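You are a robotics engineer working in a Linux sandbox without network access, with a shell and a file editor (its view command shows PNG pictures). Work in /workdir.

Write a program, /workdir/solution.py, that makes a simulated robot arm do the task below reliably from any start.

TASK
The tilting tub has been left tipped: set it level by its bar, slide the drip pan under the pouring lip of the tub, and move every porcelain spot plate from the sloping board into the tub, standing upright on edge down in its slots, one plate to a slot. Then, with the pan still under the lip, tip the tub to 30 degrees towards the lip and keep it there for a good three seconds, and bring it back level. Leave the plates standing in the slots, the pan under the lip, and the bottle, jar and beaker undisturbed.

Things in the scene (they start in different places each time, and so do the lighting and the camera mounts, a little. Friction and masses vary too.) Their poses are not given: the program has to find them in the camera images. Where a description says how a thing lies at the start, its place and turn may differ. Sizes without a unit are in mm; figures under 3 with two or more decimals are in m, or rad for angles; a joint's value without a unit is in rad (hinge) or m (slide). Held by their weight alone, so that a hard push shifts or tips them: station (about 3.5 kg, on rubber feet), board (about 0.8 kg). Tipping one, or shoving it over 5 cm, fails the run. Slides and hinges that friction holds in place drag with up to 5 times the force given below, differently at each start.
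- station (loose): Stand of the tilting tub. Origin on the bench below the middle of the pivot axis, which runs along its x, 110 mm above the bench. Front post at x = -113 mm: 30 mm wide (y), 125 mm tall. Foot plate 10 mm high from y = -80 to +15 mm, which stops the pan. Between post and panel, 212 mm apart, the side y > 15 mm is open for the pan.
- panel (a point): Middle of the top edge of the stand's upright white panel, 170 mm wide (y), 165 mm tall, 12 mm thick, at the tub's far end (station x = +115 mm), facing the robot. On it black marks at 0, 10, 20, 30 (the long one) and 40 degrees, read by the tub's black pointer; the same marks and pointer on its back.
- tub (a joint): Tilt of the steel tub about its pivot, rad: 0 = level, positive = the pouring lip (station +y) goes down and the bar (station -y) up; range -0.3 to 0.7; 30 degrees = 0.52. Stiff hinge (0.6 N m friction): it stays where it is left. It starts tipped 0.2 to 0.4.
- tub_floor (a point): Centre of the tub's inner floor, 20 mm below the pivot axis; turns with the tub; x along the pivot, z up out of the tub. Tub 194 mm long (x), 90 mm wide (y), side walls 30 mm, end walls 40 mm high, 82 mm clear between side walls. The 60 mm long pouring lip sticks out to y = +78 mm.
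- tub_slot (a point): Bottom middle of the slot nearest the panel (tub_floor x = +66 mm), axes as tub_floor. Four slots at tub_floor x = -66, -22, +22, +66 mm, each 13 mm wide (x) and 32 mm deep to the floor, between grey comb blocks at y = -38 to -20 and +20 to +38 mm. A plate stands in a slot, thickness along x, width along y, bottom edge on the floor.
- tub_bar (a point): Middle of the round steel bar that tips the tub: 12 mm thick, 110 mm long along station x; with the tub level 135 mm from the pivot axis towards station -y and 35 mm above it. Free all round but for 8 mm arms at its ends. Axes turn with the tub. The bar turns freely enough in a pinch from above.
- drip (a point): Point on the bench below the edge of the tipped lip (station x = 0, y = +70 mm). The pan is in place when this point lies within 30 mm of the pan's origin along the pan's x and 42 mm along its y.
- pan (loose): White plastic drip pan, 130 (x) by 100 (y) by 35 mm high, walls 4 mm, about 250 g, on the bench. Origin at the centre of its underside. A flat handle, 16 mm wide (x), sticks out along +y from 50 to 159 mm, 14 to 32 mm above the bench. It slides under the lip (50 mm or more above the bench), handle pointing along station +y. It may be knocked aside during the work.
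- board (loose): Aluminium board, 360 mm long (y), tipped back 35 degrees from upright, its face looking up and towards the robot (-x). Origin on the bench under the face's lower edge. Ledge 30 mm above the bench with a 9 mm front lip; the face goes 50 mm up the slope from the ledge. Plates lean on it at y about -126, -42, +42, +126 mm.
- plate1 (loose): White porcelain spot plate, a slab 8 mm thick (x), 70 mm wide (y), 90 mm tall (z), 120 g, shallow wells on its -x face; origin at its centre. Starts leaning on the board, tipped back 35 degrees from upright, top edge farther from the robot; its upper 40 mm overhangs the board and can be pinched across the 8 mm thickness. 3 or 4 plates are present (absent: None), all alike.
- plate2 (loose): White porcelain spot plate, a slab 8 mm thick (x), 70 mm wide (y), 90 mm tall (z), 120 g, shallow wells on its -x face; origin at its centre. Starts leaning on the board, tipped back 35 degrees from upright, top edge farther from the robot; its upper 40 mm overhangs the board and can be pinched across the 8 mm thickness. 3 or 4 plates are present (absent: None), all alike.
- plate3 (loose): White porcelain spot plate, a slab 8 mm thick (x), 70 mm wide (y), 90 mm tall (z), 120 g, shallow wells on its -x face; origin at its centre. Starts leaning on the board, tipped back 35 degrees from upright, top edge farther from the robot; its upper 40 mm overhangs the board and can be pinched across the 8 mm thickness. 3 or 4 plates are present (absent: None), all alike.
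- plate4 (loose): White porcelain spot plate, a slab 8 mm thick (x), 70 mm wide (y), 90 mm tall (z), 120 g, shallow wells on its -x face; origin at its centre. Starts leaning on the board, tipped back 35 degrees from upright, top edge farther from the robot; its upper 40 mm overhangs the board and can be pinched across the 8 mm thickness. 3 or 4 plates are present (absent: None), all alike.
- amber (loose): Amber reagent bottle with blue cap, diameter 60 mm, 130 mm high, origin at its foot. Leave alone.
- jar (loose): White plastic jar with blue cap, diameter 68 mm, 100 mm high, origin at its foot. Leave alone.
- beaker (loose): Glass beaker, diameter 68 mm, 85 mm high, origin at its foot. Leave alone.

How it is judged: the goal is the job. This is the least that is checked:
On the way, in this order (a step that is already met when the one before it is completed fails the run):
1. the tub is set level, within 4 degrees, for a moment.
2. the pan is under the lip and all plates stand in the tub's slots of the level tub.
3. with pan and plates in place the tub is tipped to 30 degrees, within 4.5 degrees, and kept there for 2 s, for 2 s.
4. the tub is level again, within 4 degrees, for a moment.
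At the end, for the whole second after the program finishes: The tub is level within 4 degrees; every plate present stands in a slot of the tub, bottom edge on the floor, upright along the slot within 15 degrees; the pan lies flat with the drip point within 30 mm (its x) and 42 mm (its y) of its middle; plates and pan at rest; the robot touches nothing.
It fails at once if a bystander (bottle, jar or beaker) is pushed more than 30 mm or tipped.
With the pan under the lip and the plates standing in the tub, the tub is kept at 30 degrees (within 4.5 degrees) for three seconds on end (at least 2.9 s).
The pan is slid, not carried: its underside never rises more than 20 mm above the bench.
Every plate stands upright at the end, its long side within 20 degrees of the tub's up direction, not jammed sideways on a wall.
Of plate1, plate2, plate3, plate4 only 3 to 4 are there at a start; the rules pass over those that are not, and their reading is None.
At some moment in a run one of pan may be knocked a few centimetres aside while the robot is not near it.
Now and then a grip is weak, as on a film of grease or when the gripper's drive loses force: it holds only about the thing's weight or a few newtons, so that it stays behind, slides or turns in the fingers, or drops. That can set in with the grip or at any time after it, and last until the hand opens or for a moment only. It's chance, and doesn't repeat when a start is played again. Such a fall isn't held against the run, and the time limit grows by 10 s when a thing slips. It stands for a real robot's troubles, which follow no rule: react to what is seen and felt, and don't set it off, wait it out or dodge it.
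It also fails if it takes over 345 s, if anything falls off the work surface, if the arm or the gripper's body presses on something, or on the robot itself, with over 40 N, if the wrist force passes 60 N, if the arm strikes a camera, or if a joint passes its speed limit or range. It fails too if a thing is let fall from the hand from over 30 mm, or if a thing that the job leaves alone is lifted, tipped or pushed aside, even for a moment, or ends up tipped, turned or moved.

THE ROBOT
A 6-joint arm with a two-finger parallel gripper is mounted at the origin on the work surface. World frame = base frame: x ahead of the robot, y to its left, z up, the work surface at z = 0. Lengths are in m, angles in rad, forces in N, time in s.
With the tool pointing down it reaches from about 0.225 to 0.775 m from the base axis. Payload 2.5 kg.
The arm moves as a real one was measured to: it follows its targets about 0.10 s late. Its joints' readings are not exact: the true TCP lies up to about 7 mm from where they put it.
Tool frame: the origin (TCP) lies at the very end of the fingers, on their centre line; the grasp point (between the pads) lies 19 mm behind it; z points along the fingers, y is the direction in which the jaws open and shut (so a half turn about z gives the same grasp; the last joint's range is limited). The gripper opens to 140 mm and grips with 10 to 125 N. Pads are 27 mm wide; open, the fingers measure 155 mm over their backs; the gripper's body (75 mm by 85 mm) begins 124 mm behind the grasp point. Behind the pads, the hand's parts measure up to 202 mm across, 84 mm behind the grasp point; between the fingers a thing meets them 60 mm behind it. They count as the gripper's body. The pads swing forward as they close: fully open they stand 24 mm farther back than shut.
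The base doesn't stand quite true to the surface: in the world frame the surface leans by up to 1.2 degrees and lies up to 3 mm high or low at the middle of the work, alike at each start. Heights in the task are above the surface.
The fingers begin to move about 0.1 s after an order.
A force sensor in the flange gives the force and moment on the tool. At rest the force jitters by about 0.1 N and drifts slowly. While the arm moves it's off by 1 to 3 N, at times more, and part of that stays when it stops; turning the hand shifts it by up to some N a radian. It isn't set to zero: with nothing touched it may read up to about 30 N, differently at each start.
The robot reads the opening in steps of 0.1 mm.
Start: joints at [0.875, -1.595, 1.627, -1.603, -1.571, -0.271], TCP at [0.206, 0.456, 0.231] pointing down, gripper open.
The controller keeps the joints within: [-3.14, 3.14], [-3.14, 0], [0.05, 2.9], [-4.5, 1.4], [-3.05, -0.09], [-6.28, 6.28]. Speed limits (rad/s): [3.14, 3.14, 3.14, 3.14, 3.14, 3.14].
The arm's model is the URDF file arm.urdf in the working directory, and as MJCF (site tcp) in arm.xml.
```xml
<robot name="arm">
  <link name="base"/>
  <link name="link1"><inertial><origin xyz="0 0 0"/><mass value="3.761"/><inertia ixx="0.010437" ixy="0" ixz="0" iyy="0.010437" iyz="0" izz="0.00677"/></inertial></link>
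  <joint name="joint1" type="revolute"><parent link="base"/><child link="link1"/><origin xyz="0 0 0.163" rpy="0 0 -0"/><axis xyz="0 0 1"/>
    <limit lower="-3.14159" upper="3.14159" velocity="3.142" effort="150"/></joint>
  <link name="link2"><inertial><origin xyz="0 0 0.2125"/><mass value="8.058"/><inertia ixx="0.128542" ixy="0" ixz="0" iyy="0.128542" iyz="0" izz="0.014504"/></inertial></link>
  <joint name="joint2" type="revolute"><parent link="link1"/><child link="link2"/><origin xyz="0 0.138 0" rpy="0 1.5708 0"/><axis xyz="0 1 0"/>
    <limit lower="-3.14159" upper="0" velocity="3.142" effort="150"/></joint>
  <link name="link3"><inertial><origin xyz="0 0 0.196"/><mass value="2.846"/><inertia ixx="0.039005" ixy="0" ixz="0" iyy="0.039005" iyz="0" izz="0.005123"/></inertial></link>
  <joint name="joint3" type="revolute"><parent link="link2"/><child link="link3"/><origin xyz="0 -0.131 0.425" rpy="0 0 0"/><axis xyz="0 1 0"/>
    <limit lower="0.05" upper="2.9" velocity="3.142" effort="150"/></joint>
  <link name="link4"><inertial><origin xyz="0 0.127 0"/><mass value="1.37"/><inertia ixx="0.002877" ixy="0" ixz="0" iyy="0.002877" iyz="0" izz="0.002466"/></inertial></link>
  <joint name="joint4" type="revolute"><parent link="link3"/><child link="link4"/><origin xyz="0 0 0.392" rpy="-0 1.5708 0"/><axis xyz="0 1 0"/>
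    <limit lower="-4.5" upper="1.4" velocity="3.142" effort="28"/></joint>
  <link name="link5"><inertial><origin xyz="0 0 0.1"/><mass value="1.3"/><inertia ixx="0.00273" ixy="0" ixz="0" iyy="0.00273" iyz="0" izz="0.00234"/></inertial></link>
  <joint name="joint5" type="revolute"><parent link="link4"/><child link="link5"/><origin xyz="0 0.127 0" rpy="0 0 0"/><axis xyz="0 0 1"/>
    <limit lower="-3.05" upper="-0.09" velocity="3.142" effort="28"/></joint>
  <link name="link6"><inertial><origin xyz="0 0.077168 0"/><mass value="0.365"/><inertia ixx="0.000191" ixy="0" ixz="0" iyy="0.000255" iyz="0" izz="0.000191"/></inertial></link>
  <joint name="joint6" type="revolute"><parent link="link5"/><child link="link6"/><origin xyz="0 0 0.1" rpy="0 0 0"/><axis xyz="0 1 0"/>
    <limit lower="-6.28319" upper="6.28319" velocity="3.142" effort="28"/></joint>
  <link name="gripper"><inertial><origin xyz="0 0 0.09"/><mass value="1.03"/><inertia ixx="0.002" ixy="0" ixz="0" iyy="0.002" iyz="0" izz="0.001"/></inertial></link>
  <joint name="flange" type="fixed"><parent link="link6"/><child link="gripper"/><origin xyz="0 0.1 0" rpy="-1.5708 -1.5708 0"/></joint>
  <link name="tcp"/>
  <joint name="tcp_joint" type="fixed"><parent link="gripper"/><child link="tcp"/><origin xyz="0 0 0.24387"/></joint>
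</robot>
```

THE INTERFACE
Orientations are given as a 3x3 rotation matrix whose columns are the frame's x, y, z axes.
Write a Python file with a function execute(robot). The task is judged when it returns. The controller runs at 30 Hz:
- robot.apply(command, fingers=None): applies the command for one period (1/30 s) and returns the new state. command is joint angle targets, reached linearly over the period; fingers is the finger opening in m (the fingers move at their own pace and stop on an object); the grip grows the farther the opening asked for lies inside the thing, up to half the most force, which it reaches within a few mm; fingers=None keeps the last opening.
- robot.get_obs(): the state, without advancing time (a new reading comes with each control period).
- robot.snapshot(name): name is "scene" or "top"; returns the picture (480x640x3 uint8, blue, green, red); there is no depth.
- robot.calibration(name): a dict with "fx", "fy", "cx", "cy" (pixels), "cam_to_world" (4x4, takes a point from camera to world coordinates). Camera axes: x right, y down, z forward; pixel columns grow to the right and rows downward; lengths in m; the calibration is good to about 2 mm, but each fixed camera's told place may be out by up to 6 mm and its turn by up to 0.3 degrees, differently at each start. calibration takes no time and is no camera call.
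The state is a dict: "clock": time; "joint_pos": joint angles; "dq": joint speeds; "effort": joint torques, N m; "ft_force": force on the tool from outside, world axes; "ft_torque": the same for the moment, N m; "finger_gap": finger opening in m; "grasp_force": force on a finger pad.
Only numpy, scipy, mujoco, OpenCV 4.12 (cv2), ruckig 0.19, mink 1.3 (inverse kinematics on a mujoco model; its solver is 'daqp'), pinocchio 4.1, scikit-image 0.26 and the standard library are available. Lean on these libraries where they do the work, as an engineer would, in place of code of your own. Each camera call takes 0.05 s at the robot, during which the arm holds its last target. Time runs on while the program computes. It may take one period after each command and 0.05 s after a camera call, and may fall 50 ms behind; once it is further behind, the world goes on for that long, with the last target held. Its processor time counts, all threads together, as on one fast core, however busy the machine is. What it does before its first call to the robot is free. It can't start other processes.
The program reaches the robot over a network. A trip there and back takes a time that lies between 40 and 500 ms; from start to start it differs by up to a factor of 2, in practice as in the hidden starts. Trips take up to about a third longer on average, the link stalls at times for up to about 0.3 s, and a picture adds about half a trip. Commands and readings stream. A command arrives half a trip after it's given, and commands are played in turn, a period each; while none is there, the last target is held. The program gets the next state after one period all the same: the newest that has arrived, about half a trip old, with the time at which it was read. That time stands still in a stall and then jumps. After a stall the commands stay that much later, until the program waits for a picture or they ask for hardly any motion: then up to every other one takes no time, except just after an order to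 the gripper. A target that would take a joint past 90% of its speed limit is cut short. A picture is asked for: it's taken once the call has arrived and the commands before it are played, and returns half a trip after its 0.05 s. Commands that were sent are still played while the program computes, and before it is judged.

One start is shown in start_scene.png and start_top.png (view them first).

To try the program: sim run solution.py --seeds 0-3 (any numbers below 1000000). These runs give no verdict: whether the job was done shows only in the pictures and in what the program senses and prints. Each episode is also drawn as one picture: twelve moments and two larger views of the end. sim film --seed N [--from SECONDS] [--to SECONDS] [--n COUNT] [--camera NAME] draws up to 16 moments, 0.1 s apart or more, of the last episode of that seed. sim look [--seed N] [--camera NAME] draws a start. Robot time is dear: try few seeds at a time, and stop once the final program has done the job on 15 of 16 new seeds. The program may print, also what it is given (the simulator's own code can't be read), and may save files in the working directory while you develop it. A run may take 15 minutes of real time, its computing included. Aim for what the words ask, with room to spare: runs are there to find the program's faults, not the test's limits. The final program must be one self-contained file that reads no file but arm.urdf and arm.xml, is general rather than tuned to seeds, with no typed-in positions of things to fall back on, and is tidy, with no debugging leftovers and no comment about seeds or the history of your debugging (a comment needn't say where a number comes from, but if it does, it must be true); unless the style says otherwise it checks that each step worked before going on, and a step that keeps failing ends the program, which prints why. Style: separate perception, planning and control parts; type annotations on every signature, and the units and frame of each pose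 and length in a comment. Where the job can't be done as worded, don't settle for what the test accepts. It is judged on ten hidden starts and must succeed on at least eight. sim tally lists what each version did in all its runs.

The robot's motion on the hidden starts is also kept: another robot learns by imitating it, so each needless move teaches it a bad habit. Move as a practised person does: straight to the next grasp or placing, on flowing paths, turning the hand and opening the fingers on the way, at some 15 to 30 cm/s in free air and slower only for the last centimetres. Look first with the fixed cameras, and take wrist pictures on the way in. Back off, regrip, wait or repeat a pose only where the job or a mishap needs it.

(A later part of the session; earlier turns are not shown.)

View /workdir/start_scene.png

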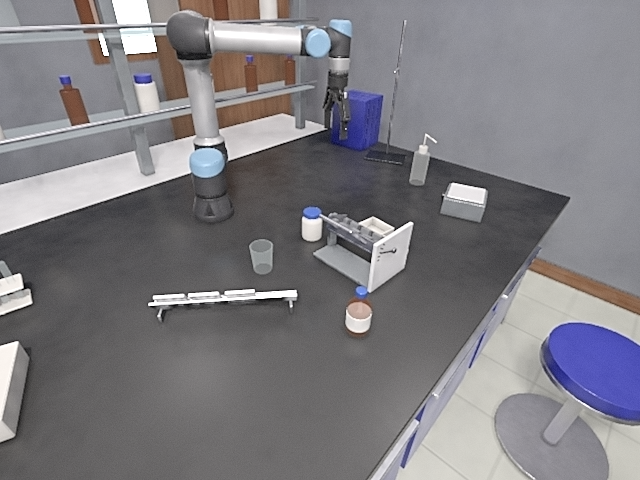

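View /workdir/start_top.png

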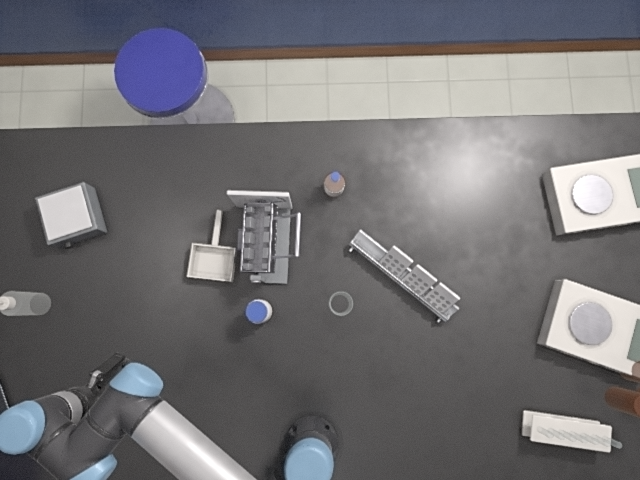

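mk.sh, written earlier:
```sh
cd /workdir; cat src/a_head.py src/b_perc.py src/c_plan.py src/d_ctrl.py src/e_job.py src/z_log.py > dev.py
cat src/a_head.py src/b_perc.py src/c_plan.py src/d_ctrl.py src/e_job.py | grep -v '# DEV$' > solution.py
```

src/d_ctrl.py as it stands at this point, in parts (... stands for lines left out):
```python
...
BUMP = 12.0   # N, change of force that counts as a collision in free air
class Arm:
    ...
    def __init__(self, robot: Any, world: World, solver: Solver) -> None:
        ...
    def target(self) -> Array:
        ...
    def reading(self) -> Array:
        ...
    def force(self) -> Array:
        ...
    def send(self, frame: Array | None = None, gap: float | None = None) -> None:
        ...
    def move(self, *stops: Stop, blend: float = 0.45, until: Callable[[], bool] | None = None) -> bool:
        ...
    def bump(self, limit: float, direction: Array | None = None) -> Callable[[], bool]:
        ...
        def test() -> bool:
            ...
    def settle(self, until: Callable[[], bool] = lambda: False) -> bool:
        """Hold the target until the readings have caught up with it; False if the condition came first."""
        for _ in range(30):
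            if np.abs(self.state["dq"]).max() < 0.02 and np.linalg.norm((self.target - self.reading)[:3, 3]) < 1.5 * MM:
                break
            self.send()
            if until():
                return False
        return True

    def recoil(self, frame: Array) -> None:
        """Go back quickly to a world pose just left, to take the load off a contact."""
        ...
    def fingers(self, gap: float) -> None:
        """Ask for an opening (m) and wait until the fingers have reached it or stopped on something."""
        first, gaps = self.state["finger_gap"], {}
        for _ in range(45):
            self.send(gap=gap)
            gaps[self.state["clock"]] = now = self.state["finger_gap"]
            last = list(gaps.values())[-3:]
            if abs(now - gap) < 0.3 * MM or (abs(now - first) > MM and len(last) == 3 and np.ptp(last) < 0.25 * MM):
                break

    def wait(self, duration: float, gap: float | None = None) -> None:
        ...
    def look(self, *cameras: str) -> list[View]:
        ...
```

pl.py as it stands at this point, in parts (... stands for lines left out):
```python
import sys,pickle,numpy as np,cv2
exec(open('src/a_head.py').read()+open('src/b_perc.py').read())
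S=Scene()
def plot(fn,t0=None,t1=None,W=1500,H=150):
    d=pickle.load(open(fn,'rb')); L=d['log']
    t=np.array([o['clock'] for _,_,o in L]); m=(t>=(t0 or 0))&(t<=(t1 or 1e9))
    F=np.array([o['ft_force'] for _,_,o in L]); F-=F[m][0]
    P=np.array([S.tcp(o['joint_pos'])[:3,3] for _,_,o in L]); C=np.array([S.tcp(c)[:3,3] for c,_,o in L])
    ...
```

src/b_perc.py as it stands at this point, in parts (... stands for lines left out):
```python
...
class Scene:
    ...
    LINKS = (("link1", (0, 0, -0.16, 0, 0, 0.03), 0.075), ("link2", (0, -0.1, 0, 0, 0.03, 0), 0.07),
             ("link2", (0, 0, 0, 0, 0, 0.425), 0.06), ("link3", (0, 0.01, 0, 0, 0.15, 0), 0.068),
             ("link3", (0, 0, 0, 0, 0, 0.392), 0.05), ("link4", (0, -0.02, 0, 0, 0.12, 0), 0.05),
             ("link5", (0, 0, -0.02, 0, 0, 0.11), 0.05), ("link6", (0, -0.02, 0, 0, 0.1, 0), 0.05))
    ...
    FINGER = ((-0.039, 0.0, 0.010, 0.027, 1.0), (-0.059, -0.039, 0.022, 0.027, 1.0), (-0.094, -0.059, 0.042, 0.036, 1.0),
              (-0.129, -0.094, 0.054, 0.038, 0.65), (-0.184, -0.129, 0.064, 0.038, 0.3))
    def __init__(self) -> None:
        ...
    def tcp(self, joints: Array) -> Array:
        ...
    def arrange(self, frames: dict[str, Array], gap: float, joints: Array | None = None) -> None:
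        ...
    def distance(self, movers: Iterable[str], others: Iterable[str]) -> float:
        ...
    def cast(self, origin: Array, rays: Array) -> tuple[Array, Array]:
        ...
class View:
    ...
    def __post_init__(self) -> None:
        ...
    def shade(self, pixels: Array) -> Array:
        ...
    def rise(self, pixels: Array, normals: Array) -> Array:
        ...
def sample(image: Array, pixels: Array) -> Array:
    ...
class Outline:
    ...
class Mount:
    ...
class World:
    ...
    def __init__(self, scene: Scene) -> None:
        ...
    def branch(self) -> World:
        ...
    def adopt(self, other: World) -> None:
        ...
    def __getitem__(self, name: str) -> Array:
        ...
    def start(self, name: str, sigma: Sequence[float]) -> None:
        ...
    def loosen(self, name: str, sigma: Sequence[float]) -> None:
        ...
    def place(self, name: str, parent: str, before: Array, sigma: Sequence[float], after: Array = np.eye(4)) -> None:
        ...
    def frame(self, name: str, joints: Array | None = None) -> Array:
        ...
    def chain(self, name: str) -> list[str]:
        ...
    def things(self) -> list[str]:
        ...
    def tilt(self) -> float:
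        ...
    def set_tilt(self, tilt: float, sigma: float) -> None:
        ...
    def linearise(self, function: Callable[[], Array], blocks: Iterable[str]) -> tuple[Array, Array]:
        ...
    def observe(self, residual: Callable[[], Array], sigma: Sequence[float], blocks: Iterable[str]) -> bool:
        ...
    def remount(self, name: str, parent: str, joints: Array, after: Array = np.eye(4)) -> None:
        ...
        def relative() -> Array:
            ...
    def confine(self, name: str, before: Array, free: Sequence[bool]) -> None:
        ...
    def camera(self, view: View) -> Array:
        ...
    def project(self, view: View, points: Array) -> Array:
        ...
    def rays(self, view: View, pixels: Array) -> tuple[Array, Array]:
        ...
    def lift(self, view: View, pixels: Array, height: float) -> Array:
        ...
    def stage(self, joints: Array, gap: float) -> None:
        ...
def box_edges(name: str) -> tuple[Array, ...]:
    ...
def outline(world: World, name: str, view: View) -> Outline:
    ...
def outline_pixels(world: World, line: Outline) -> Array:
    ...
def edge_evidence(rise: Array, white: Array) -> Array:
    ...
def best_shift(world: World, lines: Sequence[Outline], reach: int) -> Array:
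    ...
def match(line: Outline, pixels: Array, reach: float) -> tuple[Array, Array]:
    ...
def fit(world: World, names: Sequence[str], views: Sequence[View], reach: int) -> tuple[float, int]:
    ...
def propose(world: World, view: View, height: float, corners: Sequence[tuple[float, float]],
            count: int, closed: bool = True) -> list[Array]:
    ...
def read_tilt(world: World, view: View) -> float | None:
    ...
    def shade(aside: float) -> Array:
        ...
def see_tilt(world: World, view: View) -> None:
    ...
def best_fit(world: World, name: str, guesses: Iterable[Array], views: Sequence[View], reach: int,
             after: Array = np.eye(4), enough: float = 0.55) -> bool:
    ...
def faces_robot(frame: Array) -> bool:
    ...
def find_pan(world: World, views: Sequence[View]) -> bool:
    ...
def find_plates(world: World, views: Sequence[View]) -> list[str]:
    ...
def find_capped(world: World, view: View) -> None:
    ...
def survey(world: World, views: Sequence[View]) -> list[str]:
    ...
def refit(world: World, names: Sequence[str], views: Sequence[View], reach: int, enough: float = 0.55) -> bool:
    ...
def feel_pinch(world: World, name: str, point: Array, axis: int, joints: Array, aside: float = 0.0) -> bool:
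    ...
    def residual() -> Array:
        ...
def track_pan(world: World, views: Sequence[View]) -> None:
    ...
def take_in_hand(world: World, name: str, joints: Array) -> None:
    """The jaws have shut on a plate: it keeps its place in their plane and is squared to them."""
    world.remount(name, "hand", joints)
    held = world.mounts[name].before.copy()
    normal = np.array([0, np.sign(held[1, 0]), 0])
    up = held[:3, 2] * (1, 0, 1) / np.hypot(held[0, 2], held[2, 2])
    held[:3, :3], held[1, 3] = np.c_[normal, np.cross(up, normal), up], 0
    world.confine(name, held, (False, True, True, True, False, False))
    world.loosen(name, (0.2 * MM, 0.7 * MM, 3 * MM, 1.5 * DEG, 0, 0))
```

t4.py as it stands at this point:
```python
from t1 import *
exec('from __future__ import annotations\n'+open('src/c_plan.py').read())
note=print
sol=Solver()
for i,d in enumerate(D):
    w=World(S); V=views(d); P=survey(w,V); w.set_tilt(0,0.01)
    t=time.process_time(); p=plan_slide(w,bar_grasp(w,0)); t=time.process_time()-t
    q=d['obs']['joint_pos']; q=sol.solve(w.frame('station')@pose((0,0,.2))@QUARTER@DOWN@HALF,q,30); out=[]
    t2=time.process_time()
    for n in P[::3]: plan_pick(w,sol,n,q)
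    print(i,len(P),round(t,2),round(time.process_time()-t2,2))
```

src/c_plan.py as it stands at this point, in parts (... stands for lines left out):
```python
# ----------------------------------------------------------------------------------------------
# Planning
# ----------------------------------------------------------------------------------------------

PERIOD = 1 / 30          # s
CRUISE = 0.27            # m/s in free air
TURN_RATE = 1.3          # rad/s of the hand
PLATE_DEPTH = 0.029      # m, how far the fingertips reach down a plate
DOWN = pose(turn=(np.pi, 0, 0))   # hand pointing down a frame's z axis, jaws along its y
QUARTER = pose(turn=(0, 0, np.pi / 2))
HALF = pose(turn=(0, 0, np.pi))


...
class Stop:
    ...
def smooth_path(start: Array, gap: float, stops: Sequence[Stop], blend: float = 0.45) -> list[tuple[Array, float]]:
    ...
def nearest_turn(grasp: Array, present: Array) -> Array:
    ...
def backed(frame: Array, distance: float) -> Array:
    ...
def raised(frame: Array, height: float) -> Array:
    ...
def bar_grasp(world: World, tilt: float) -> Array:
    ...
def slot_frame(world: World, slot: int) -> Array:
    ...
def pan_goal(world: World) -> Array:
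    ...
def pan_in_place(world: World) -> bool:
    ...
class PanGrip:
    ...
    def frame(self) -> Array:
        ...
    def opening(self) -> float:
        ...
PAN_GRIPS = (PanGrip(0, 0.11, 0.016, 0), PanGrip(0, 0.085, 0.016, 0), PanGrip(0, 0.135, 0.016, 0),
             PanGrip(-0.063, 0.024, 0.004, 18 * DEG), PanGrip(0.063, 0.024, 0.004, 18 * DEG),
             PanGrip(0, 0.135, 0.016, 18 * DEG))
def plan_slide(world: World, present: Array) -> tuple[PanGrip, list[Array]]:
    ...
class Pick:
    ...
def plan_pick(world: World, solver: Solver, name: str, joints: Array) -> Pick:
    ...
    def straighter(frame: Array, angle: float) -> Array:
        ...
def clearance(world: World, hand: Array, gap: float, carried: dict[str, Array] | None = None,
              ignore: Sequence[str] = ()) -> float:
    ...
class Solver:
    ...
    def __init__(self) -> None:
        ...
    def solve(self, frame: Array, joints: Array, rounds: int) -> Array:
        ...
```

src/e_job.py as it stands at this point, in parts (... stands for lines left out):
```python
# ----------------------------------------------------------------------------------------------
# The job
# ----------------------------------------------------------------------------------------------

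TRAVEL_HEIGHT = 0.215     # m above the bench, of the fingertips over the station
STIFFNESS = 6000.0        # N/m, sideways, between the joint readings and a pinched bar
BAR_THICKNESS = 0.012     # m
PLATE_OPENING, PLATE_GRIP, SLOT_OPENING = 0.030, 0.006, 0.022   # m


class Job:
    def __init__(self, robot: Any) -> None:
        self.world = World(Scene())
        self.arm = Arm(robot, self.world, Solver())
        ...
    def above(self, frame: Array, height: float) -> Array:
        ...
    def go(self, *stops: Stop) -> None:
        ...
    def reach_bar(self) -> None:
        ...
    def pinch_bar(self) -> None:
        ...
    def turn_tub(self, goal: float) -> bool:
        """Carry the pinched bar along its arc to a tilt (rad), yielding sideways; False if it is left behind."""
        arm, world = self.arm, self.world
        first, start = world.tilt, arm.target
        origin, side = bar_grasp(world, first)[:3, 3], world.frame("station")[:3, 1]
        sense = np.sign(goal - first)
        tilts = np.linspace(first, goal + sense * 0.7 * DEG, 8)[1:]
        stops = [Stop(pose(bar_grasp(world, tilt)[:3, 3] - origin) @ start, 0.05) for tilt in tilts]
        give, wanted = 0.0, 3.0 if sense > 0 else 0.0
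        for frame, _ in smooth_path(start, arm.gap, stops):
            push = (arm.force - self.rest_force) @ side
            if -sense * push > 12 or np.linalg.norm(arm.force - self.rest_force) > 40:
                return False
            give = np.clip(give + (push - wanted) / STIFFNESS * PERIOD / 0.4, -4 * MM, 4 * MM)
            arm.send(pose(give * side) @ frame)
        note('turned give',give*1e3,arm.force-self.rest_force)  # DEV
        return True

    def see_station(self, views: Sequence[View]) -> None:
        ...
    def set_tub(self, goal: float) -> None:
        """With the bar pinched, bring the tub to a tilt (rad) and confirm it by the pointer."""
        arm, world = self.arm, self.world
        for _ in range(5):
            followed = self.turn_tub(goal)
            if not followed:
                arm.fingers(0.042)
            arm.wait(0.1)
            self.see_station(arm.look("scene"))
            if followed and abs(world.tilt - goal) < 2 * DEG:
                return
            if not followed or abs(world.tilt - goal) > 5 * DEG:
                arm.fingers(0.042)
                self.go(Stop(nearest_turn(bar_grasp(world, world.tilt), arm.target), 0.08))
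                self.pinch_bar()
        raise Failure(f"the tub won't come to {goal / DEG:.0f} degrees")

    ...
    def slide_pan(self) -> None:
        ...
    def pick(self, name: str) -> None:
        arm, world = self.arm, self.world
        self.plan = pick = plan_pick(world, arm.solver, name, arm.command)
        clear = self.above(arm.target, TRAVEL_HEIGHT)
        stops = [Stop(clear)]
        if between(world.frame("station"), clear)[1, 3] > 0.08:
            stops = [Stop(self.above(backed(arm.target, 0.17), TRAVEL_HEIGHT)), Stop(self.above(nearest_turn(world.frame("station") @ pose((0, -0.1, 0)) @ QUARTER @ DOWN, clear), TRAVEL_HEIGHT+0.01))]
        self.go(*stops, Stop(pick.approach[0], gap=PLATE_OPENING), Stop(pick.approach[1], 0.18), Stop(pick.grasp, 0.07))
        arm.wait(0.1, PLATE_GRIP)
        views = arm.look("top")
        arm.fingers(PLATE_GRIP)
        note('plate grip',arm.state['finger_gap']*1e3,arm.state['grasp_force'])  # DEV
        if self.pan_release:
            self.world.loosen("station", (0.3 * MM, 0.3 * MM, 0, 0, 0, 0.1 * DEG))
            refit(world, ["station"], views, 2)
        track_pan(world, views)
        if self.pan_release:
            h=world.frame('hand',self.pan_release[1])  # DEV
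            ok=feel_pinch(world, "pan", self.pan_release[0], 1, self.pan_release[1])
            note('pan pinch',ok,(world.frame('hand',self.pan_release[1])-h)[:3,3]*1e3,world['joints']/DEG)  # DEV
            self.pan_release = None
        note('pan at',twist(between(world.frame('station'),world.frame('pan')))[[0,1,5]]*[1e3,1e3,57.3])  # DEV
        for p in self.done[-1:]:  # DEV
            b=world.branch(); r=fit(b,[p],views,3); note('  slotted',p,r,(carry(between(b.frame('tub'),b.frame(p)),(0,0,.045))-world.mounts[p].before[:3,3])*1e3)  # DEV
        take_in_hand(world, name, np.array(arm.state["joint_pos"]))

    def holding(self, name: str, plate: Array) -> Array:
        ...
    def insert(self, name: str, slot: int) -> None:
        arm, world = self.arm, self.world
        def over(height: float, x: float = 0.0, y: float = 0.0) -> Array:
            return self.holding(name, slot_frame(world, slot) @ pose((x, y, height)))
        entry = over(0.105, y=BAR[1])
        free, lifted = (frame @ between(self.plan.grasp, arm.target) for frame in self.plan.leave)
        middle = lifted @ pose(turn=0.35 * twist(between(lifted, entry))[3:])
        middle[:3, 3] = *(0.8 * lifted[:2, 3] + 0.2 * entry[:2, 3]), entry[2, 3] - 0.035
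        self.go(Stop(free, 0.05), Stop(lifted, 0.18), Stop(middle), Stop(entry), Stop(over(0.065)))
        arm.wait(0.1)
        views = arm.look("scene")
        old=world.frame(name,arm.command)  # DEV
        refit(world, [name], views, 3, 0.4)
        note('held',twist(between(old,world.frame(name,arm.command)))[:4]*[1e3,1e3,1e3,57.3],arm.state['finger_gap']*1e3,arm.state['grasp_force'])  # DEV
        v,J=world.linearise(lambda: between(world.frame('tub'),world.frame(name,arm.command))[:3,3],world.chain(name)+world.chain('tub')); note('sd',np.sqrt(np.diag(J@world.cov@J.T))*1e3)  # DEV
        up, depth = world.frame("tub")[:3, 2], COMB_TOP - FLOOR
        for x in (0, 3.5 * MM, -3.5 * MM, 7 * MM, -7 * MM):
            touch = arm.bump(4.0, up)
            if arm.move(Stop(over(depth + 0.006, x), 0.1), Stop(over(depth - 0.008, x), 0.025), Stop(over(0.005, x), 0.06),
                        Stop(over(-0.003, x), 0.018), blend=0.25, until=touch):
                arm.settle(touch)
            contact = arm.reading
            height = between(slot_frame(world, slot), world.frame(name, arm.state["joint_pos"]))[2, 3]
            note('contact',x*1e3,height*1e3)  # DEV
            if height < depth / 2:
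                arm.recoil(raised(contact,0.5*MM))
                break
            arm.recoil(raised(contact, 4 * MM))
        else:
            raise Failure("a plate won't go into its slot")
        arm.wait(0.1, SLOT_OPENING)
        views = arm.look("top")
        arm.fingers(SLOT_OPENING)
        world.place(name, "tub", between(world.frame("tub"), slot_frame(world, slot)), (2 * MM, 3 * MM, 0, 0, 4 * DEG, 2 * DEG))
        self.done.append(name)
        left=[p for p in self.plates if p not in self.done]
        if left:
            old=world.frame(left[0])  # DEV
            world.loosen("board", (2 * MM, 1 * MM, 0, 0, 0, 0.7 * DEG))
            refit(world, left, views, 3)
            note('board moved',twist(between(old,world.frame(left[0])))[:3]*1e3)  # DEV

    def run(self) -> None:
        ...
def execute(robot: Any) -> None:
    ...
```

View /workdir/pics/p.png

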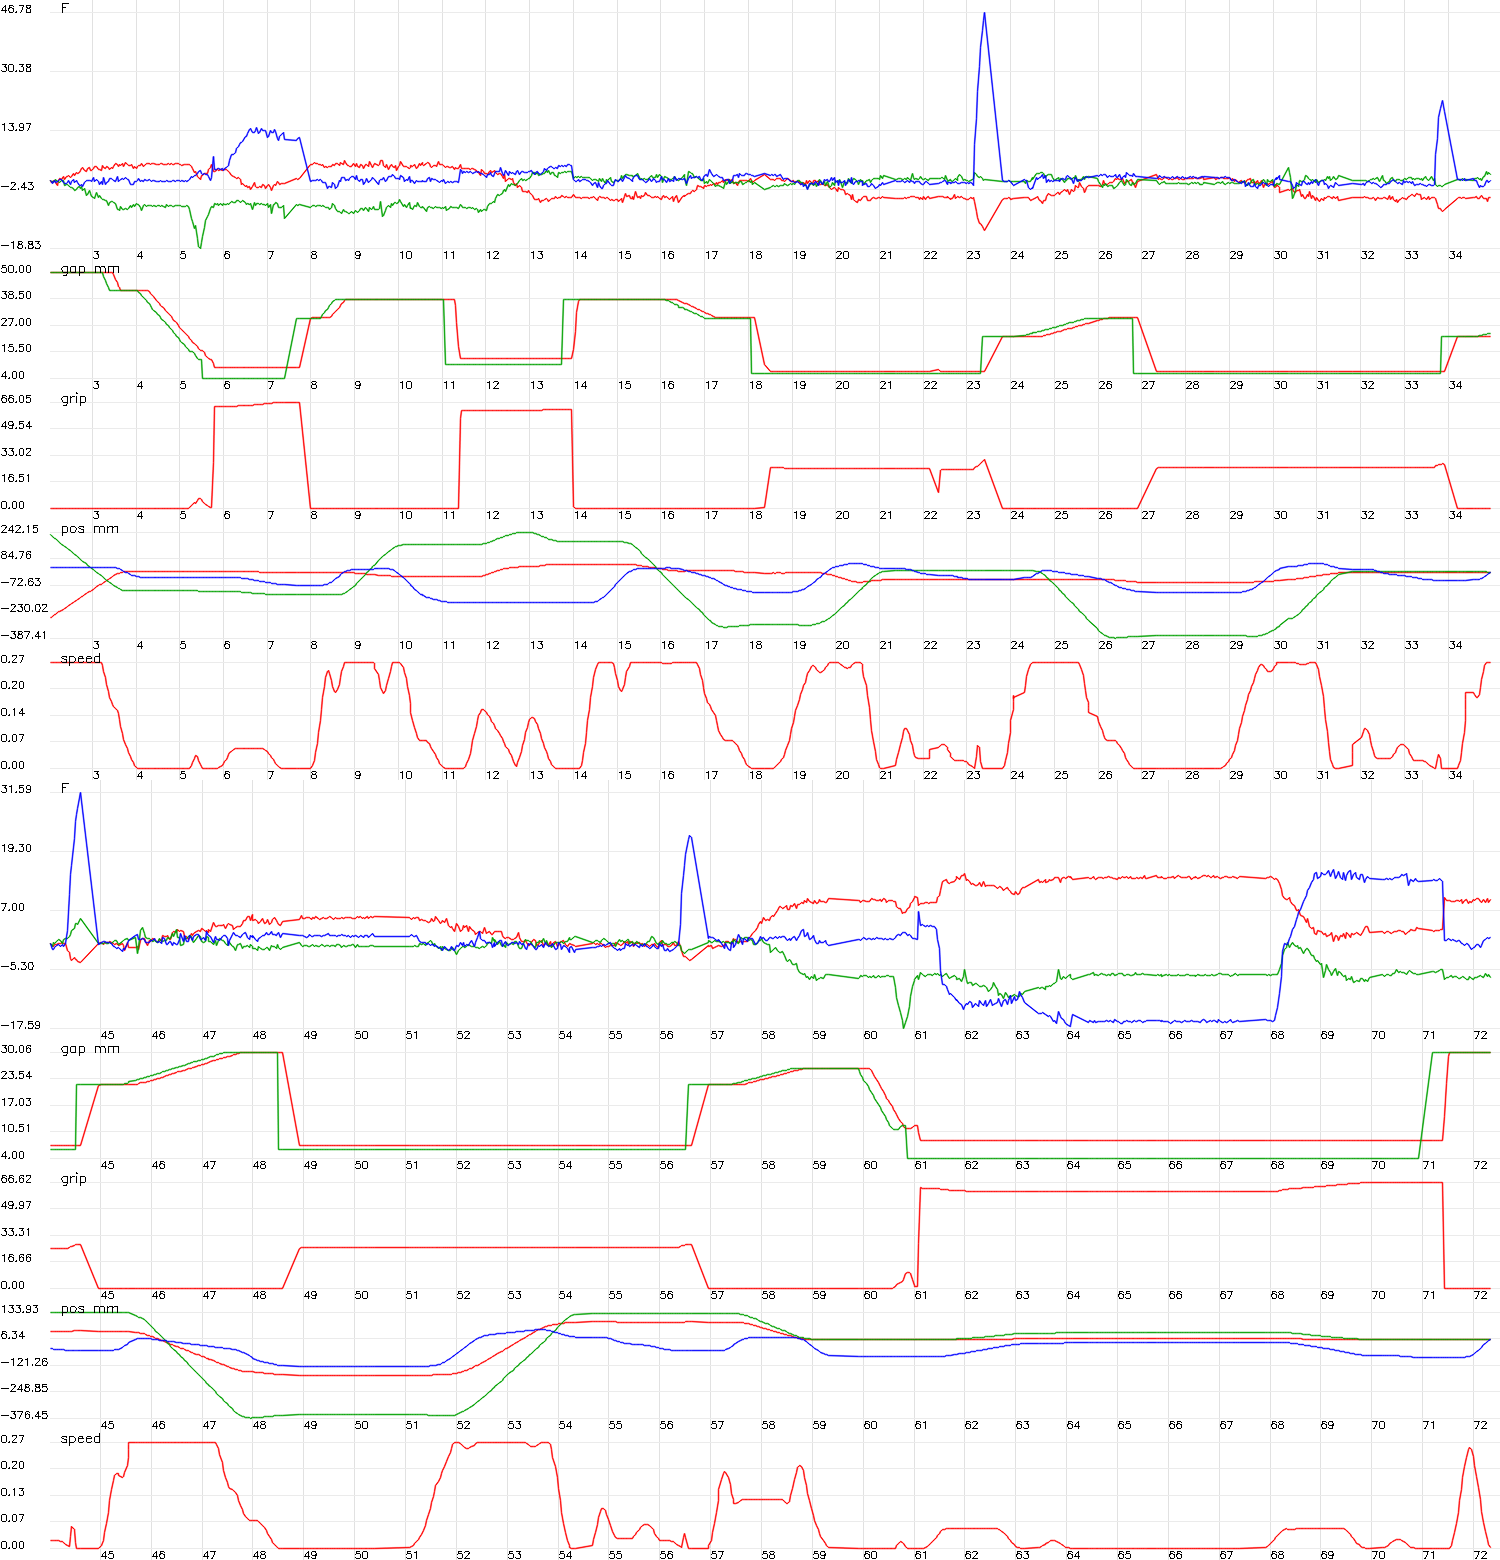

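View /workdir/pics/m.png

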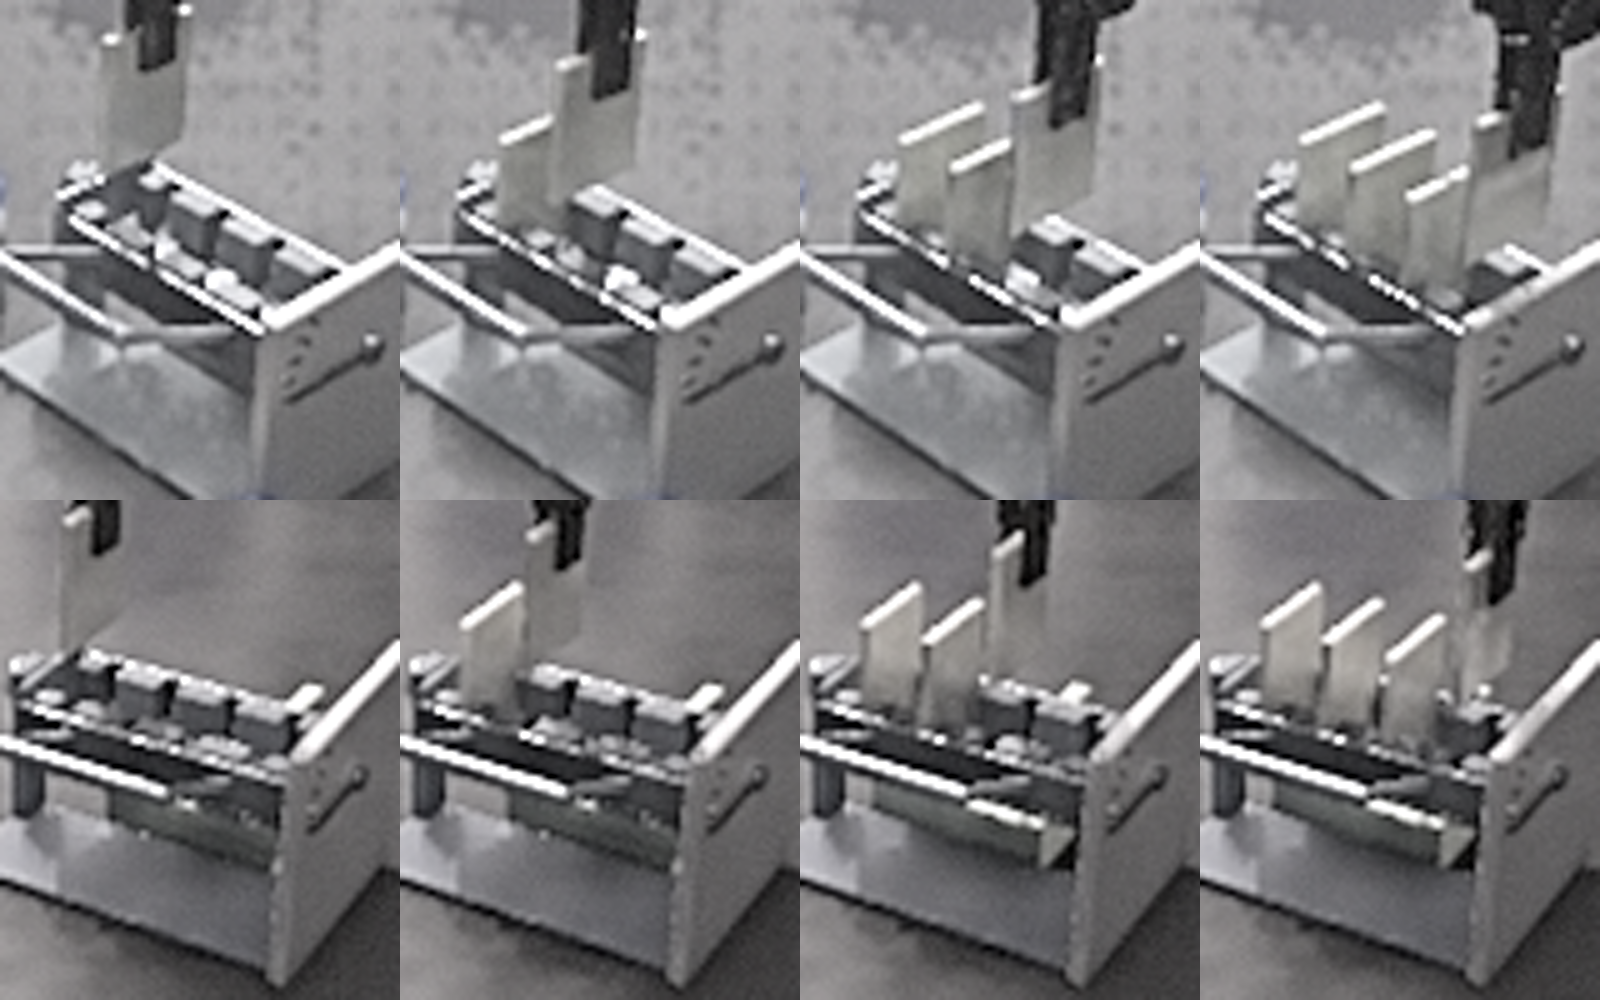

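```bash
cd /workdir; python - <<'E'
s=open('src/d_ctrl.py').read()
a=s.index('        first, gaps = self.state'); b=s.index('    def wait(')
s=s[:a]+'''        gaps = {}
        for _ in range(30):
            self.send(gap=gap)
            gaps[self.state["clock"]] = now = self.state["finger_gap"]
            last = list(gaps.values())[-3:]
            stopped = now > gap and self.state["grasp_force"] > 8 and len(last) == 3 and np.ptp(last) < 0.25 * MM
            if stopped or abs(now - gap) < 0.3 * MM:
                break

'''+s[b:]
open('src/d_ctrl.py','w').write(s)
s=open('src/b_perc.py').read()
s=s.replace('(0.2 * MM, 0.7 * MM, 3 * MM, 1.5 * DEG, 0, 0)','(0.2 * MM, 0.7 * MM, 0.7 * MM, 0.5 * DEG, 0, 0)')
open('src/b_perc.py','w').write(s)
s=open('src/c_plan.py').read()
s=s.replace("TURN_RATE = 1.3 ","TURN_RATE = 1.5 ")
open('src/c_plan.py','w').write(s)
s=open('src/e_job.py').read()
s=s.replace('0.030, 0.006, 0.022','0.030, 0.002, 0.022').replace('goal + sense * 0.7 * DEG','goal + 0.1 * (goal - first)')
a=s.index('        self.go(Stop(free, 0.05)'); b=s.index('        arm.wait(0.1, SLOT_OPENING)')
s=s[:a]+'''        up, depth = world.frame("tub")[:3, 2], COMB_TOP - FLOOR
        lost=lambda: arm.state['grasp_force']<0.1 and arm.state['finger_gap']<arm.gap+0.0003
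        bump=arm.bump(BUMP)
        if not arm.move(Stop(free, 0.05), Stop(lifted, 0.18), Stop(middle), Stop(entry,gap=PLATE_GRIP), Stop(over(0.065),gap=0.007), Stop(over(depth+0.012),0.1),until=lambda: lost() or bump()):
            note('LOST' if lost() else 'BUMP', between(world.frame('station'),arm.reading)[:3,3]*1e3); arm.wait(1); arm.move(Stop(raised(arm.target,.1))); arm.move(Stop(pose(turn=(0,0,1))@arm.target)); arm.look('top','scene'); raise Failure('lost')
        v,J=world.linearise(lambda: between(world.frame('tub'),world.frame(name,arm.command))[:3,3],world.chain(name)+world.chain('tub')); sd=np.sqrt(np.diag(J@world.cov@J.T))
        for x in (0, 3.5 * MM, -3.5 * MM, 7 * MM, -7 * MM):
            touch = arm.bump(4.0, up)
            if (free:=arm.move(Stop(over(depth - 0.006, x), 0.025), Stop(over(0.004, x), 0.05),
                        Stop(over(0.5*MM-1.5*sd[2], x), 0.012), blend=0.25, until=touch)):
                free=arm.settle(touch)
            contact, q = arm.reading, np.array(arm.state["joint_pos"])
            hf=lambda: between(slot_frame(world, slot), world.frame(name, q))[2:3, 3]
            height = hf()[0]
            note('contact',not free,x*1e3,height*1e3,sd*1e3,arm.state['grasp_force'],arm.state['finger_gap']*1e3)  # DEV
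            if height < depth / 2:
                if not free:
                    arm.recoil(raised(contact,0.3*MM)); world.observe(hf,[0.5*MM],world.chain(name)+world.chain('tub'))
                break
            arm.recoil(raised(contact, 4 * MM))
        else:
            raise Failure("a plate won't go into its slot")
'''+s[b:]
s=s.replace('''            if followed and abs(world.tilt - goal) < 2 * DEG:
''','''            if followed and abs(world.tilt - goal) < 2 * DEG:
                side = (arm.force - self.rest_force) @ arm.target[:3, 1]
                feel_pinch(world, "tub", BAR, 0, np.array(arm.state["joint_pos"]), side / STIFFNESS)
''')
open('src/e_job.py','w').write(s)
E
cat > run.sh <<'E'
cd /workdir; sh mk.sh; mkdir -p logs; sim run dev.py --seeds $1 | sed 's/np.float64//g' > logs/$1.txt; cat logs/$1.txt >> logs/all.log
E
cat > dips.py <<'E'
import pickle,sys,re,numpy as np
txt=open(sys.argv[1]).read()
for seed,fn in re.findall(r'seed (\d+): .*?(/workdir/data/\S+pkl)',txt,re.S):
    L=pickle.load(open(fn,'rb'))['log']; t=np.array([o['clock'] for _,_,o in L]); g=np.array([o['finger_gap'] for _,_,o in L]); c=np.array([f for _,f,o in L]); F=np.array([o['grasp_force'] for _,_,o in L])
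    out=[]
    st=np.array([i>16 and np.ptp(c[i-16:i+1])==0 and c[i]<0.0105 for i in range(len(L))])
    exp=np.where(c>0.0065,np.where(c<0.008,8,50),50)
    bad=st&(F<exp)
    i=0
    while i<len(L):
        if bad[i]:
            j=i
            while j<len(L) and bad[j]: j+=1
            out.append('t=%.1f-%.1f cmd %.1f min %.1f'%(t[i],t[j-1],c[i]*1e3,F[i:j].min())); i=j
        i+=1
    print(seed,fn,out)
E
sh run.sh 2-9; grep -v -e refit -e 'pick plan' -e 'plate grip' -e 'board moved' -e drawn logs/2-9.txt | cut -c1-150; python dips.py logs/2-9.txt
```

```text
seed 2: ran (61.96 s, 1.98 s of it while the program computed)
  peaks (forces smoothed over 0.04 s; joint_speed as a share of its limit): {'wrist_N': 19.05, 'joint_speed': 0.54}
  printed:
    [0.6] ['plate0', 'plate1', 'plate2'] 16.388 ['station', 'tub', 'amber', 'jar', 'pan', 'board', 'plate0', 'plate1', 'plate2']
    [6.0] bar aside 5.114 1.665 True
    [8.0] turned give 1.165 [-7.6  -7.86 13.53]
    [8.5] station moved [0.18 1.68 0.04] tilt -0.678
    [9.0] slide plan (0.022333928762296035, PanGrip(x=-0.063, y=0.024, thickness=0.004, lean=0.3141592653589793)) 0 [-0.07  0.15] -83.015
    [12.9] pan grip 1.935 43.595
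    [19.9] pan pinch True [1.35 0.4  1.07] [ 0.27 -0.03 -0.07 -0.04  0.14 -0.03]
    [19.9] pan at [ 3.01 72.27  0.14]
    [24.5] contact True 0.0 0.866 [0.95 1.97 1.71] 20.981 7.224
    [28.9] pan at [ 2.91 72.17  0.14]
    [28.9]   slotted plate2 (1.0, 16) [-1.23  0.95 44.99]
    [33.8] contact True 0.0 0.891 [0.92 1.91 1.17] 21.5 7.224
    [38.5] pan at [ 2.87 72.19  0.15]
    [38.5]   slotted plate1 (1.0, 17) [-1.05  1.67 44.99]
    [43.5] contact True 0.0 0.706 [0.89 1.94 1.11] 21.371 7.224
    [47.0] pan at [ 2.81 72.23  0.15]
    [47.9] bar aside 0.421 2.527 True
    [50.3] turned give -0.295 [  5.3    3.15 -16.81]
    [50.7] station moved [-0.08  0.14 -0.05] tilt 33.481
    [51.4] turned give 1.201 [ 0.95  6.88 -1.12]
    [51.8] station moved [-0.03  0.12 -0.05] tilt 30.746
    [55.3] station moved [-0.08  0.34 -0.08] tilt 30.681
    [57.4] turned give 0.427 [-6.62 -2.34 12.62]
    [57.9] station moved [ 0.07  0.17 -0.04] tilt -1.778
    [59.8] station moved [-0.31  0.74 -0.09] tilt -0.989
    [59.8] pan at [35.63 67.33 -1.17]
    /workdir/data/r_196504_614.pkl
seed 3: ran (58.98 s, 3.49 s of it while the program computed)
  peaks (forces smoothed over 0.04 s; joint_speed as a share of its limit): {'wrist_N': 22.71, 'joint_speed': 0.55}
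  printed:
    [0.4] ['plate0', 'plate1', 'plate2'] 13.267 ['station', 'tub', 'amber', 'jar', 'pan', 'board', 'plate0', 'plate1', 'plate2']
    [7.5] bar aside 4.013 2.027 True
    [9.3] turned give 0.652 [-5.4   0.97 11.17]
    [9.6] station moved [-0.25 -0.12  0.1 ] tilt 1.007
    [10.0] slide plan (0.03, PanGrip(x=0, y=0.11, thickness=0.016, lean=0)) 0 [-0.09  0.27] -95.072
    [13.9] pan grip 12.642 61.13
    [20.9] pan pinch True [-0.51 -0.31 -0.51] [0.15 0.01 0.09 0.06 0.09 0.03]
    [20.9] pan at [-1.76 74.25  0.09]
    [25.0] contact True 0.0 2.011 [0.98 1.76 1.58] 20.448 7.224
    [28.8] pan at [-1.84 74.21  0.06]
    [28.8]   slotted plate2 (1.0, 16) [ 1.97 -0.99 44.98]
    [33.3] contact True 0.0 0.748 [0.94 1.73 1.14] 19.966 7.224
    [37.7] pan at [-1.92 74.22  0.05]
    [37.7]   slotted plate1 (1.0, 17) [ 0.44 -4.1  45.  ]
    [42.8] contact True 0.0 0.817 [0.9  1.89 1.17] 19.57 7.224
    [46.0] pan at [-45.85  72.91   6.35]
    [47.5] bar aside -0.522 -2.753 True
    [49.8] turned give -4.0 [ 3.68 -8.77 -9.33]
    [50.1] station moved [-0.45  0.29  0.12] tilt 28.195
    [53.6] station moved [ 0.08  0.43 -0.11] tilt 27.91
    [55.5] turned give -1.804 [-6.37 -3.4  13.05]
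    [55.9] station moved [ 0.21 -0.87  0.1 ] tilt 0.928
    [57.5] station moved [ 0.03  0.2  -0.05] tilt 1.078
    [57.5] pan at [-45.82  73.15   6.33]
    /workdir/data/r_196431_613.pkl
seed 4: ran (44.98 s, 2.68 s of it while the program computed)
  peaks (forces smoothed over 0.04 s; joint_speed as a share of its limit): {'wrist_N': 14.95, 'joint_speed': 0.49}
  printed:
    [0.4] ['plate0', 'plate1', 'plate2'] 19.282 ['station', 'tub', 'amber', 'jar', 'pan', 'board', 'plate0', 'plate1', 'plate2']
    [7.5] bar aside 4.181 1.874 True
    [9.7] turned give 1.965 [-5.73 -1.48 12.08]
    [10.2] station moved [0.13 0.98 0.21] tilt -1.305
    [10.6] slide plan (0.03, PanGrip(x=0, y=0.11, thickness=0.016, lean=0)) 0 [-0.17  0.24] -80.717
    [14.5] pan grip 12.513 61.042
    [21.1] pan pinch True [-2.12 -0.67 -2.02] [0.11 0.04 0.17 0.12 0.1  0.11]
    [21.1] pan at [-5.42 78.91 -0.03]
    [25.4] contact True 0.0 -1.067 [0.97 1.68 1.48] 22.029 7.224
    [29.0] pan at [-5.51 79.04 -0.05]
    [29.0]   slotted plate2 (1.0, 16) [-0.37  1.02 45.  ]
    [33.5] contact True 0.0 -0.307 [0.92 1.67 1.14] 20.416 7.224
    [38.0] pan at [-5.55 79.08 -0.06]
    [38.0]   slotted plate1 (1.0, 17) [ 0.27 -0.63 45.  ]
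    [38.8] LOST [ -82.23 -467.02  122.9 ]
    Stopped: lost.
    /workdir/data/r_196317_617.pkl
seed 5: ran (58.48 s, 3.3 s of it while the program computed)
  peaks (forces smoothed over 0.04 s; joint_speed as a share of its limit): {'wrist_N': 23.29, 'joint_speed': 0.55}
  printed:
    [0.5] ['plate0', 'plate1', 'plate2'] 12.715 ['station', 'tub', 'amber', 'jar', 'pan', 'board', 'plate0', 'plate1', 'plate2']
    [7.3] bar aside 5.478 3.853 True
    [9.0] turned give 1.176 [-2.91  0.81  8.46]
    [9.3] station moved [0.05 1.04 0.03] tilt 0.604
    [9.7] slide plan (0.03, PanGrip(x=0, y=0.11, thickness=0.016, lean=0)) 0 [-0.13  0.28] -77.434
    [13.7] pan grip 12.642 61.224
    [20.6] pan pinch True [-0.35  0.08 -0.25] [ 0.26  0.    0.06  0.04  0.12 -0.03]
    [20.6] pan at [-0.32 74.02  0.15]
    [25.0] contact True 0.0 1.06 [0.97 1.8  1.63] 21.029 7.224
    [28.8] pan at [44.65 68.22 -1.08]
    [28.8]   slotted plate2 (1.0, 17) [ 0.39  0.31 45.  ]
    [33.8] contact True 0.0 0.877 [0.96 1.73 1.13] 20.678 7.224
    [38.0] pan at [44.62 68.23 -1.07]
    [38.0]   slotted plate1 (1.0, 17) [-0.43 -1.37 45.  ]
    [42.6] contact True 0.0 0.704 [0.93 1.76 1.09] 20.701 7.224
    [45.8] pan at [44.57 68.2  -1.08]
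    [46.7] bar aside -0.477 -2.098 True
    [49.0] turned give -4.0 [ 0.04 -6.12 -6.28]
    [49.3] station moved [0.11 0.61 0.18] tilt 28.832
    [52.8] station moved [-0.1  -0.26 -0.04] tilt 28.783
    [54.8] turned give -1.006 [-4.99 -1.42  9.79]
    [55.3] station moved [ 0.02  0.55 -0.12] tilt 0.169
    [56.9] station moved [-0.17  0.15 -0.1 ] tilt 0.051
    [56.9] pan at [44.65 67.94 -1.08]
    /workdir/data/r_196446_616.pkl
seed 6: ran (58.1 s, 1.9 s of it while the program computed)
  peaks (forces smoothed over 0.04 s; joint_speed as a share of its limit): {'wrist_N': 17.6, 'joint_speed': 0.55}
  printed:
    [0.4] ['plate0', 'plate1', 'plate2'] 22.189 ['station', 'tub', 'amber', 'jar', 'pan', 'board', 'plate0', 'plate1', 'plate2']
    [5.7] bar aside 2.29 2.529 True
    [7.6] turned give -0.038 [-7.64 -2.09 12.78]
    [7.9] station moved [ 0.1  -0.18 -0.11] tilt -0.436
    [8.3] slide plan (0.03, PanGrip(x=0, y=0.11, thickness=0.016, lean=0)) 0 [-0.03  0.27] -90.177
    [12.2] pan grip 10.062 0.0
    [19.3] pan pinch False [0. 0. 0.] [ 0.11  0.    0.03  0.02  0.06 -0.  ]
    [19.3] pan at [ -51.34  302.51 -107.87]
    [24.4] contact True 0.0 -0.24 [2.71 1.85 1.62] 20.778 7.224
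    [28.2] pan at [ -51.43  302.44 -107.86]
    [28.2]   slotted plate2 (0.8181818181818182, 33) [-2.1   1.24 44.98]
    [32.7] contact True 0.0 0.082 [2.48 1.77 1.25] 20.761 7.224
    [36.9] pan at [ -51.48  302.38 -107.85]
    [36.9]   slotted plate1 (1.0, 17) [-2.34 -0.35 44.97]
    [41.8] contact True 0.0 0.232 [2.44 1.82 1.14] 20.527 7.224
    [45.1] pan at [ -51.51  302.33 -107.87]
    [46.0] bar aside -0.312 -1.495 True
    [48.4] turned give -3.19 [  5.29  -2.84 -14.3 ]
    [48.8] station moved [-0.18 -0.06  0.09] tilt 31.476
    [52.4] station moved [-0.2   0.41 -0.14] tilt 31.412
    [54.5] turned give 1.232 [-9.35 -0.73 13.74]
    [54.9] station moved [ 0.11 -0.04  0.07] tilt -1.365
    [56.5] station moved [-0.09  0.77 -0.31] tilt -1.985
    [56.5] pan at [ -52.57  301.39 -107.67]
    /workdir/data/r_197195_733.pkl
seed 7: ran (58.68 s, 1.88 s of it while the program computed)
  peaks (forces smoothed over 0.04 s; joint_speed as a share of its limit): {'wrist_N': 30.13, 'joint_speed': 0.58}
  printed:
    [0.4] ['plate0', 'plate1', 'plate2'] 16.048 ['station', 'tub', 'amber', 'jar', 'pan', 'board', 'plate0', 'plate1', 'plate2']
    [5.4] bar aside 5.33 2.578 True
    [7.3] turned give 0.748 [-4.24  2.36 12.46]
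    [7.6] station moved [ 0.   -0.16  0.06] tilt 0.894
    [8.0] slide plan (0.02214894819116193, PanGrip(x=-0.063, y=0.024, thickness=0.004, lean=0.3141592653589793)) 0 [-0.12  0.16] -93.75
    [12.0] pan grip 1.935 44.495
    [18.9] pan pinch False [0. 0. 0.] [ 0.21 -0.    0.01  0.01  0.12 -0.  ]
    [18.9] pan at [-55.54  87.01   7.57]
    [24.3] contact True 0.0 1.244 [2.86 1.83 1.84] 20.283 7.224
    [28.4] pan at [-55.66  87.01   7.55]
    [28.4]   slotted plate2 (1.0, 16) [-2.78  0.05 44.96]
    [33.0] contact True 0.0 0.718 [2.6  1.82 1.16] 21.065 7.224
    [37.5] pan at [-55.75  87.02   7.55]
    [37.5]   slotted plate1 (1.0, 17) [-2.93 -3.94 44.95]
    [41.6] contact True 0.0 36.506 [2.52 1.98 1.2 ] 18.171 7.224
    [43.1] contact True 3.5 4.961 [2.52 1.98 1.2 ] 19.08 7.224
    [46.4] pan at [-55.89  86.88   7.49]
    [47.3] bar aside -0.399 -0.856 True
    [49.5] turned give -4.0 [ -1.43 -10.89  -7.01]
    [49.9] station moved [-0.2   0.31  0.17] tilt 28.424
    [53.3] station moved [-0.    0.33 -0.14] tilt 28.686
    [55.2] turned give -1.456 [-6.15  0.12 12.22]
    [55.6] station moved [ 0.2  -0.32  0.07] tilt 0.395
    [57.2] station moved [-0.11  0.1  -0.1 ] tilt 0.151
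    [57.2] pan at [-56.05  86.84   7.49]
    /workdir/data/r_197436_412.pkl
seed 8: ran (70.56 s, 2.26 s of it while the program computed)
  peaks (forces smoothed over 0.04 s; joint_speed as a share of its limit): {'wrist_N': 32.68, 'joint_speed': 0.55}
  printed:
    [0.5] ['plate0', 'plate1', 'plate2', 'plate3'] 21.559 ['station', 'tub', 'amber', 'jar', 'pan', 'board', 'plate0', 'plate1', 'plate2', 'plate3']
    [6.5] bar aside 1.947 2.788 True
    [8.3] turned give 1.277 [-5.77 -0.11 12.63]
    [8.9] station moved [ 0.19 -0.23  0.19] tilt 0.681
    [9.3] slide plan (0.03, PanGrip(x=0, y=0.11, thickness=0.016, lean=0)) 0 [-0.06  0.26] -106.77
    [13.2] pan grip 12.771 61.247
    [20.9] pan pinch True [0.85 0.18 0.72] [ 0.09 -0.02 -0.03 -0.01  0.07  0.02]
    [20.9] pan at [ 1.61 71.34  0.08]
    [25.2] contact True 0.0 3.327 [1.   1.92 1.65] 20.043 7.224
    [29.4] pan at [ 26.17 105.14  -2.87]
    [29.4]   slotted plate3 (1.0, 17) [ 1.01  3.04 44.99]
    [34.8] contact True 0.0 1.502 [0.97 1.84 1.13] 20.351 7.224
    [39.0] pan at [ 26.21 105.05  -2.71]
    [39.0]   slotted plate2 (1.0, 17) [ 1.29 -3.62 44.99]
    [44.0] contact True 0.0 0.909 [0.95 1.83 1.08] 20.337 7.224
    [48.8] pan at [ 26.08 105.17  -2.77]
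    [48.8]   slotted plate1 (1.0, 17) [ 0.61 -3.05 45.  ]
    [54.1] contact True 0.0 0.746 [0.92 1.89 1.07] 20.093 7.224
    [57.7] pan at [ 25.95 105.27  -2.82]
    [58.6] bar aside -0.467 -1.65 True
    [60.9] turned give -4.0 [ 4.72 -7.23 -8.68]
    [61.3] station moved [0.05 0.25 0.01] tilt 28.286
    [64.9] station moved [-0.24  0.03 -0.04] tilt 29.002
    [66.9] turned give -0.454 [-5.6  -2.7  12.97]
    [67.3] station moved [ 0.31 -0.35  0.08] tilt 0.157
    [69.1] station moved [-0.34  0.24 -0.09] tilt -0.331
    [69.1] pan at [ 26.   105.21  -2.72]
    /workdir/data/r_197693_550.pkl
seed 9: ran (66.9 s, 2.63 s of it while the program computed)
  peaks (forces smoothed over 0.04 s; joint_speed as a share of its limit): {'wrist_N': 18.94, 'joint_speed': 0.55}
  printed:
    [0.3] ['plate0', 'plate1', 'plate2', 'plate3'] 20.04 ['station', 'tub', 'amber', 'jar', 'pan', 'board', 'plate0', 'plate1', 'plate2', 'plate3']
    [6.1] bar aside 7.722 1.837 True
    [8.2] turned give 0.232 [-6.61 -1.72 12.75]
    [8.5] station moved [ 0.07  1.52 -0.15] tilt 1.26
    [8.8] slide plan (0.03, PanGrip(x=0, y=0.11, thickness=0.016, lean=0)) 0 [-0.02  0.2 ] -84.256
    [12.5] pan grip 12.513 61.025
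    [19.1] pan pinch True [1.54 0.33 1.33] [ 0.34 -0.04 -0.02  0.    0.21  0.03]
    [19.1] pan at [ 2.92 69.93 -0.09]
    [23.6] contact True 0.0 -0.031 [0.99 1.88 1.64] 20.307 7.224
    [27.6] pan at [ 2.79 69.99 -0.11]
    [27.6]   slotted plate3 (1.0, 16) [ 0.35 -0.31 45.  ]
    [32.2] contact True 0.0 0.041 [0.94 1.85 1.16] 21.125 7.224
    [36.2] pan at [ 2.72 70.05 -0.12]
    [36.2]   slotted plate2 (1.0, 17) [ 0.37 -2.98 45.  ]
    [41.3] contact True 0.0 -0.142 [0.91 1.88 1.09] 21.246 7.224
    [45.7] pan at [ 2.66 70.06 -0.12]
    [45.7]   slotted plate1 (1.0, 16) [ 0.01 -0.23 45.  ]
    [51.0] contact True 0.0 -0.03 [0.87 1.98 1.08] 21.182 7.224
    [54.1] pan at [-17.76  65.67   0.49]
    [55.5] bar aside -0.478 -2.493 True
    [57.8] turned give -4.0 [  3.48  -5.37 -10.11]
    [58.2] station moved [-0.    0.97 -0.1 ] tilt 28.569
    [61.6] station moved [-0.19 -1.15  0.28] tilt 29.032
    [63.6] turned give -0.642 [-5.98 -2.83 12.6 ]
    [63.9] station moved [ 0.3  0.9 -0. ] tilt 0.963
    [65.5] station moved [-0.27  0.34 -0.2 ] tilt 0.011
    [65.5] pan at [-17.85  65.78   0.42]
    /workdir/data/r_197787_707.pkl
8 run
2 /workdir/data/r_196504_614.pkl ['t=12.9-14.8 cmd 0.0 min 43.6']
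3 /workdir/data/r_196431_613.pkl ['t=14.3-16.3 cmd 10.0 min 49.3', 't=21.3-22.4 cmd 2.0 min 12.6']
4 /workdir/data/r_196317_617.pkl ['t=38.3-43.0 cmd 2.0 min 0.0']
5 /workdir/data/r_196446_616.pkl []
6 /workdir/data/r_197195_733.pkl ['t=12.2-14.5 cmd 10.0 min 0.0']
7 /workdir/data/r_197436_412.pkl ['t=11.9-14.2 cmd 0.0 min 43.3', 't=38.5-38.6 cmd 2.0 min 10.8']
8 /workdir/data/r_197693_550.pkl []
9 /workdir/data/r_197787_707.pkl []
```

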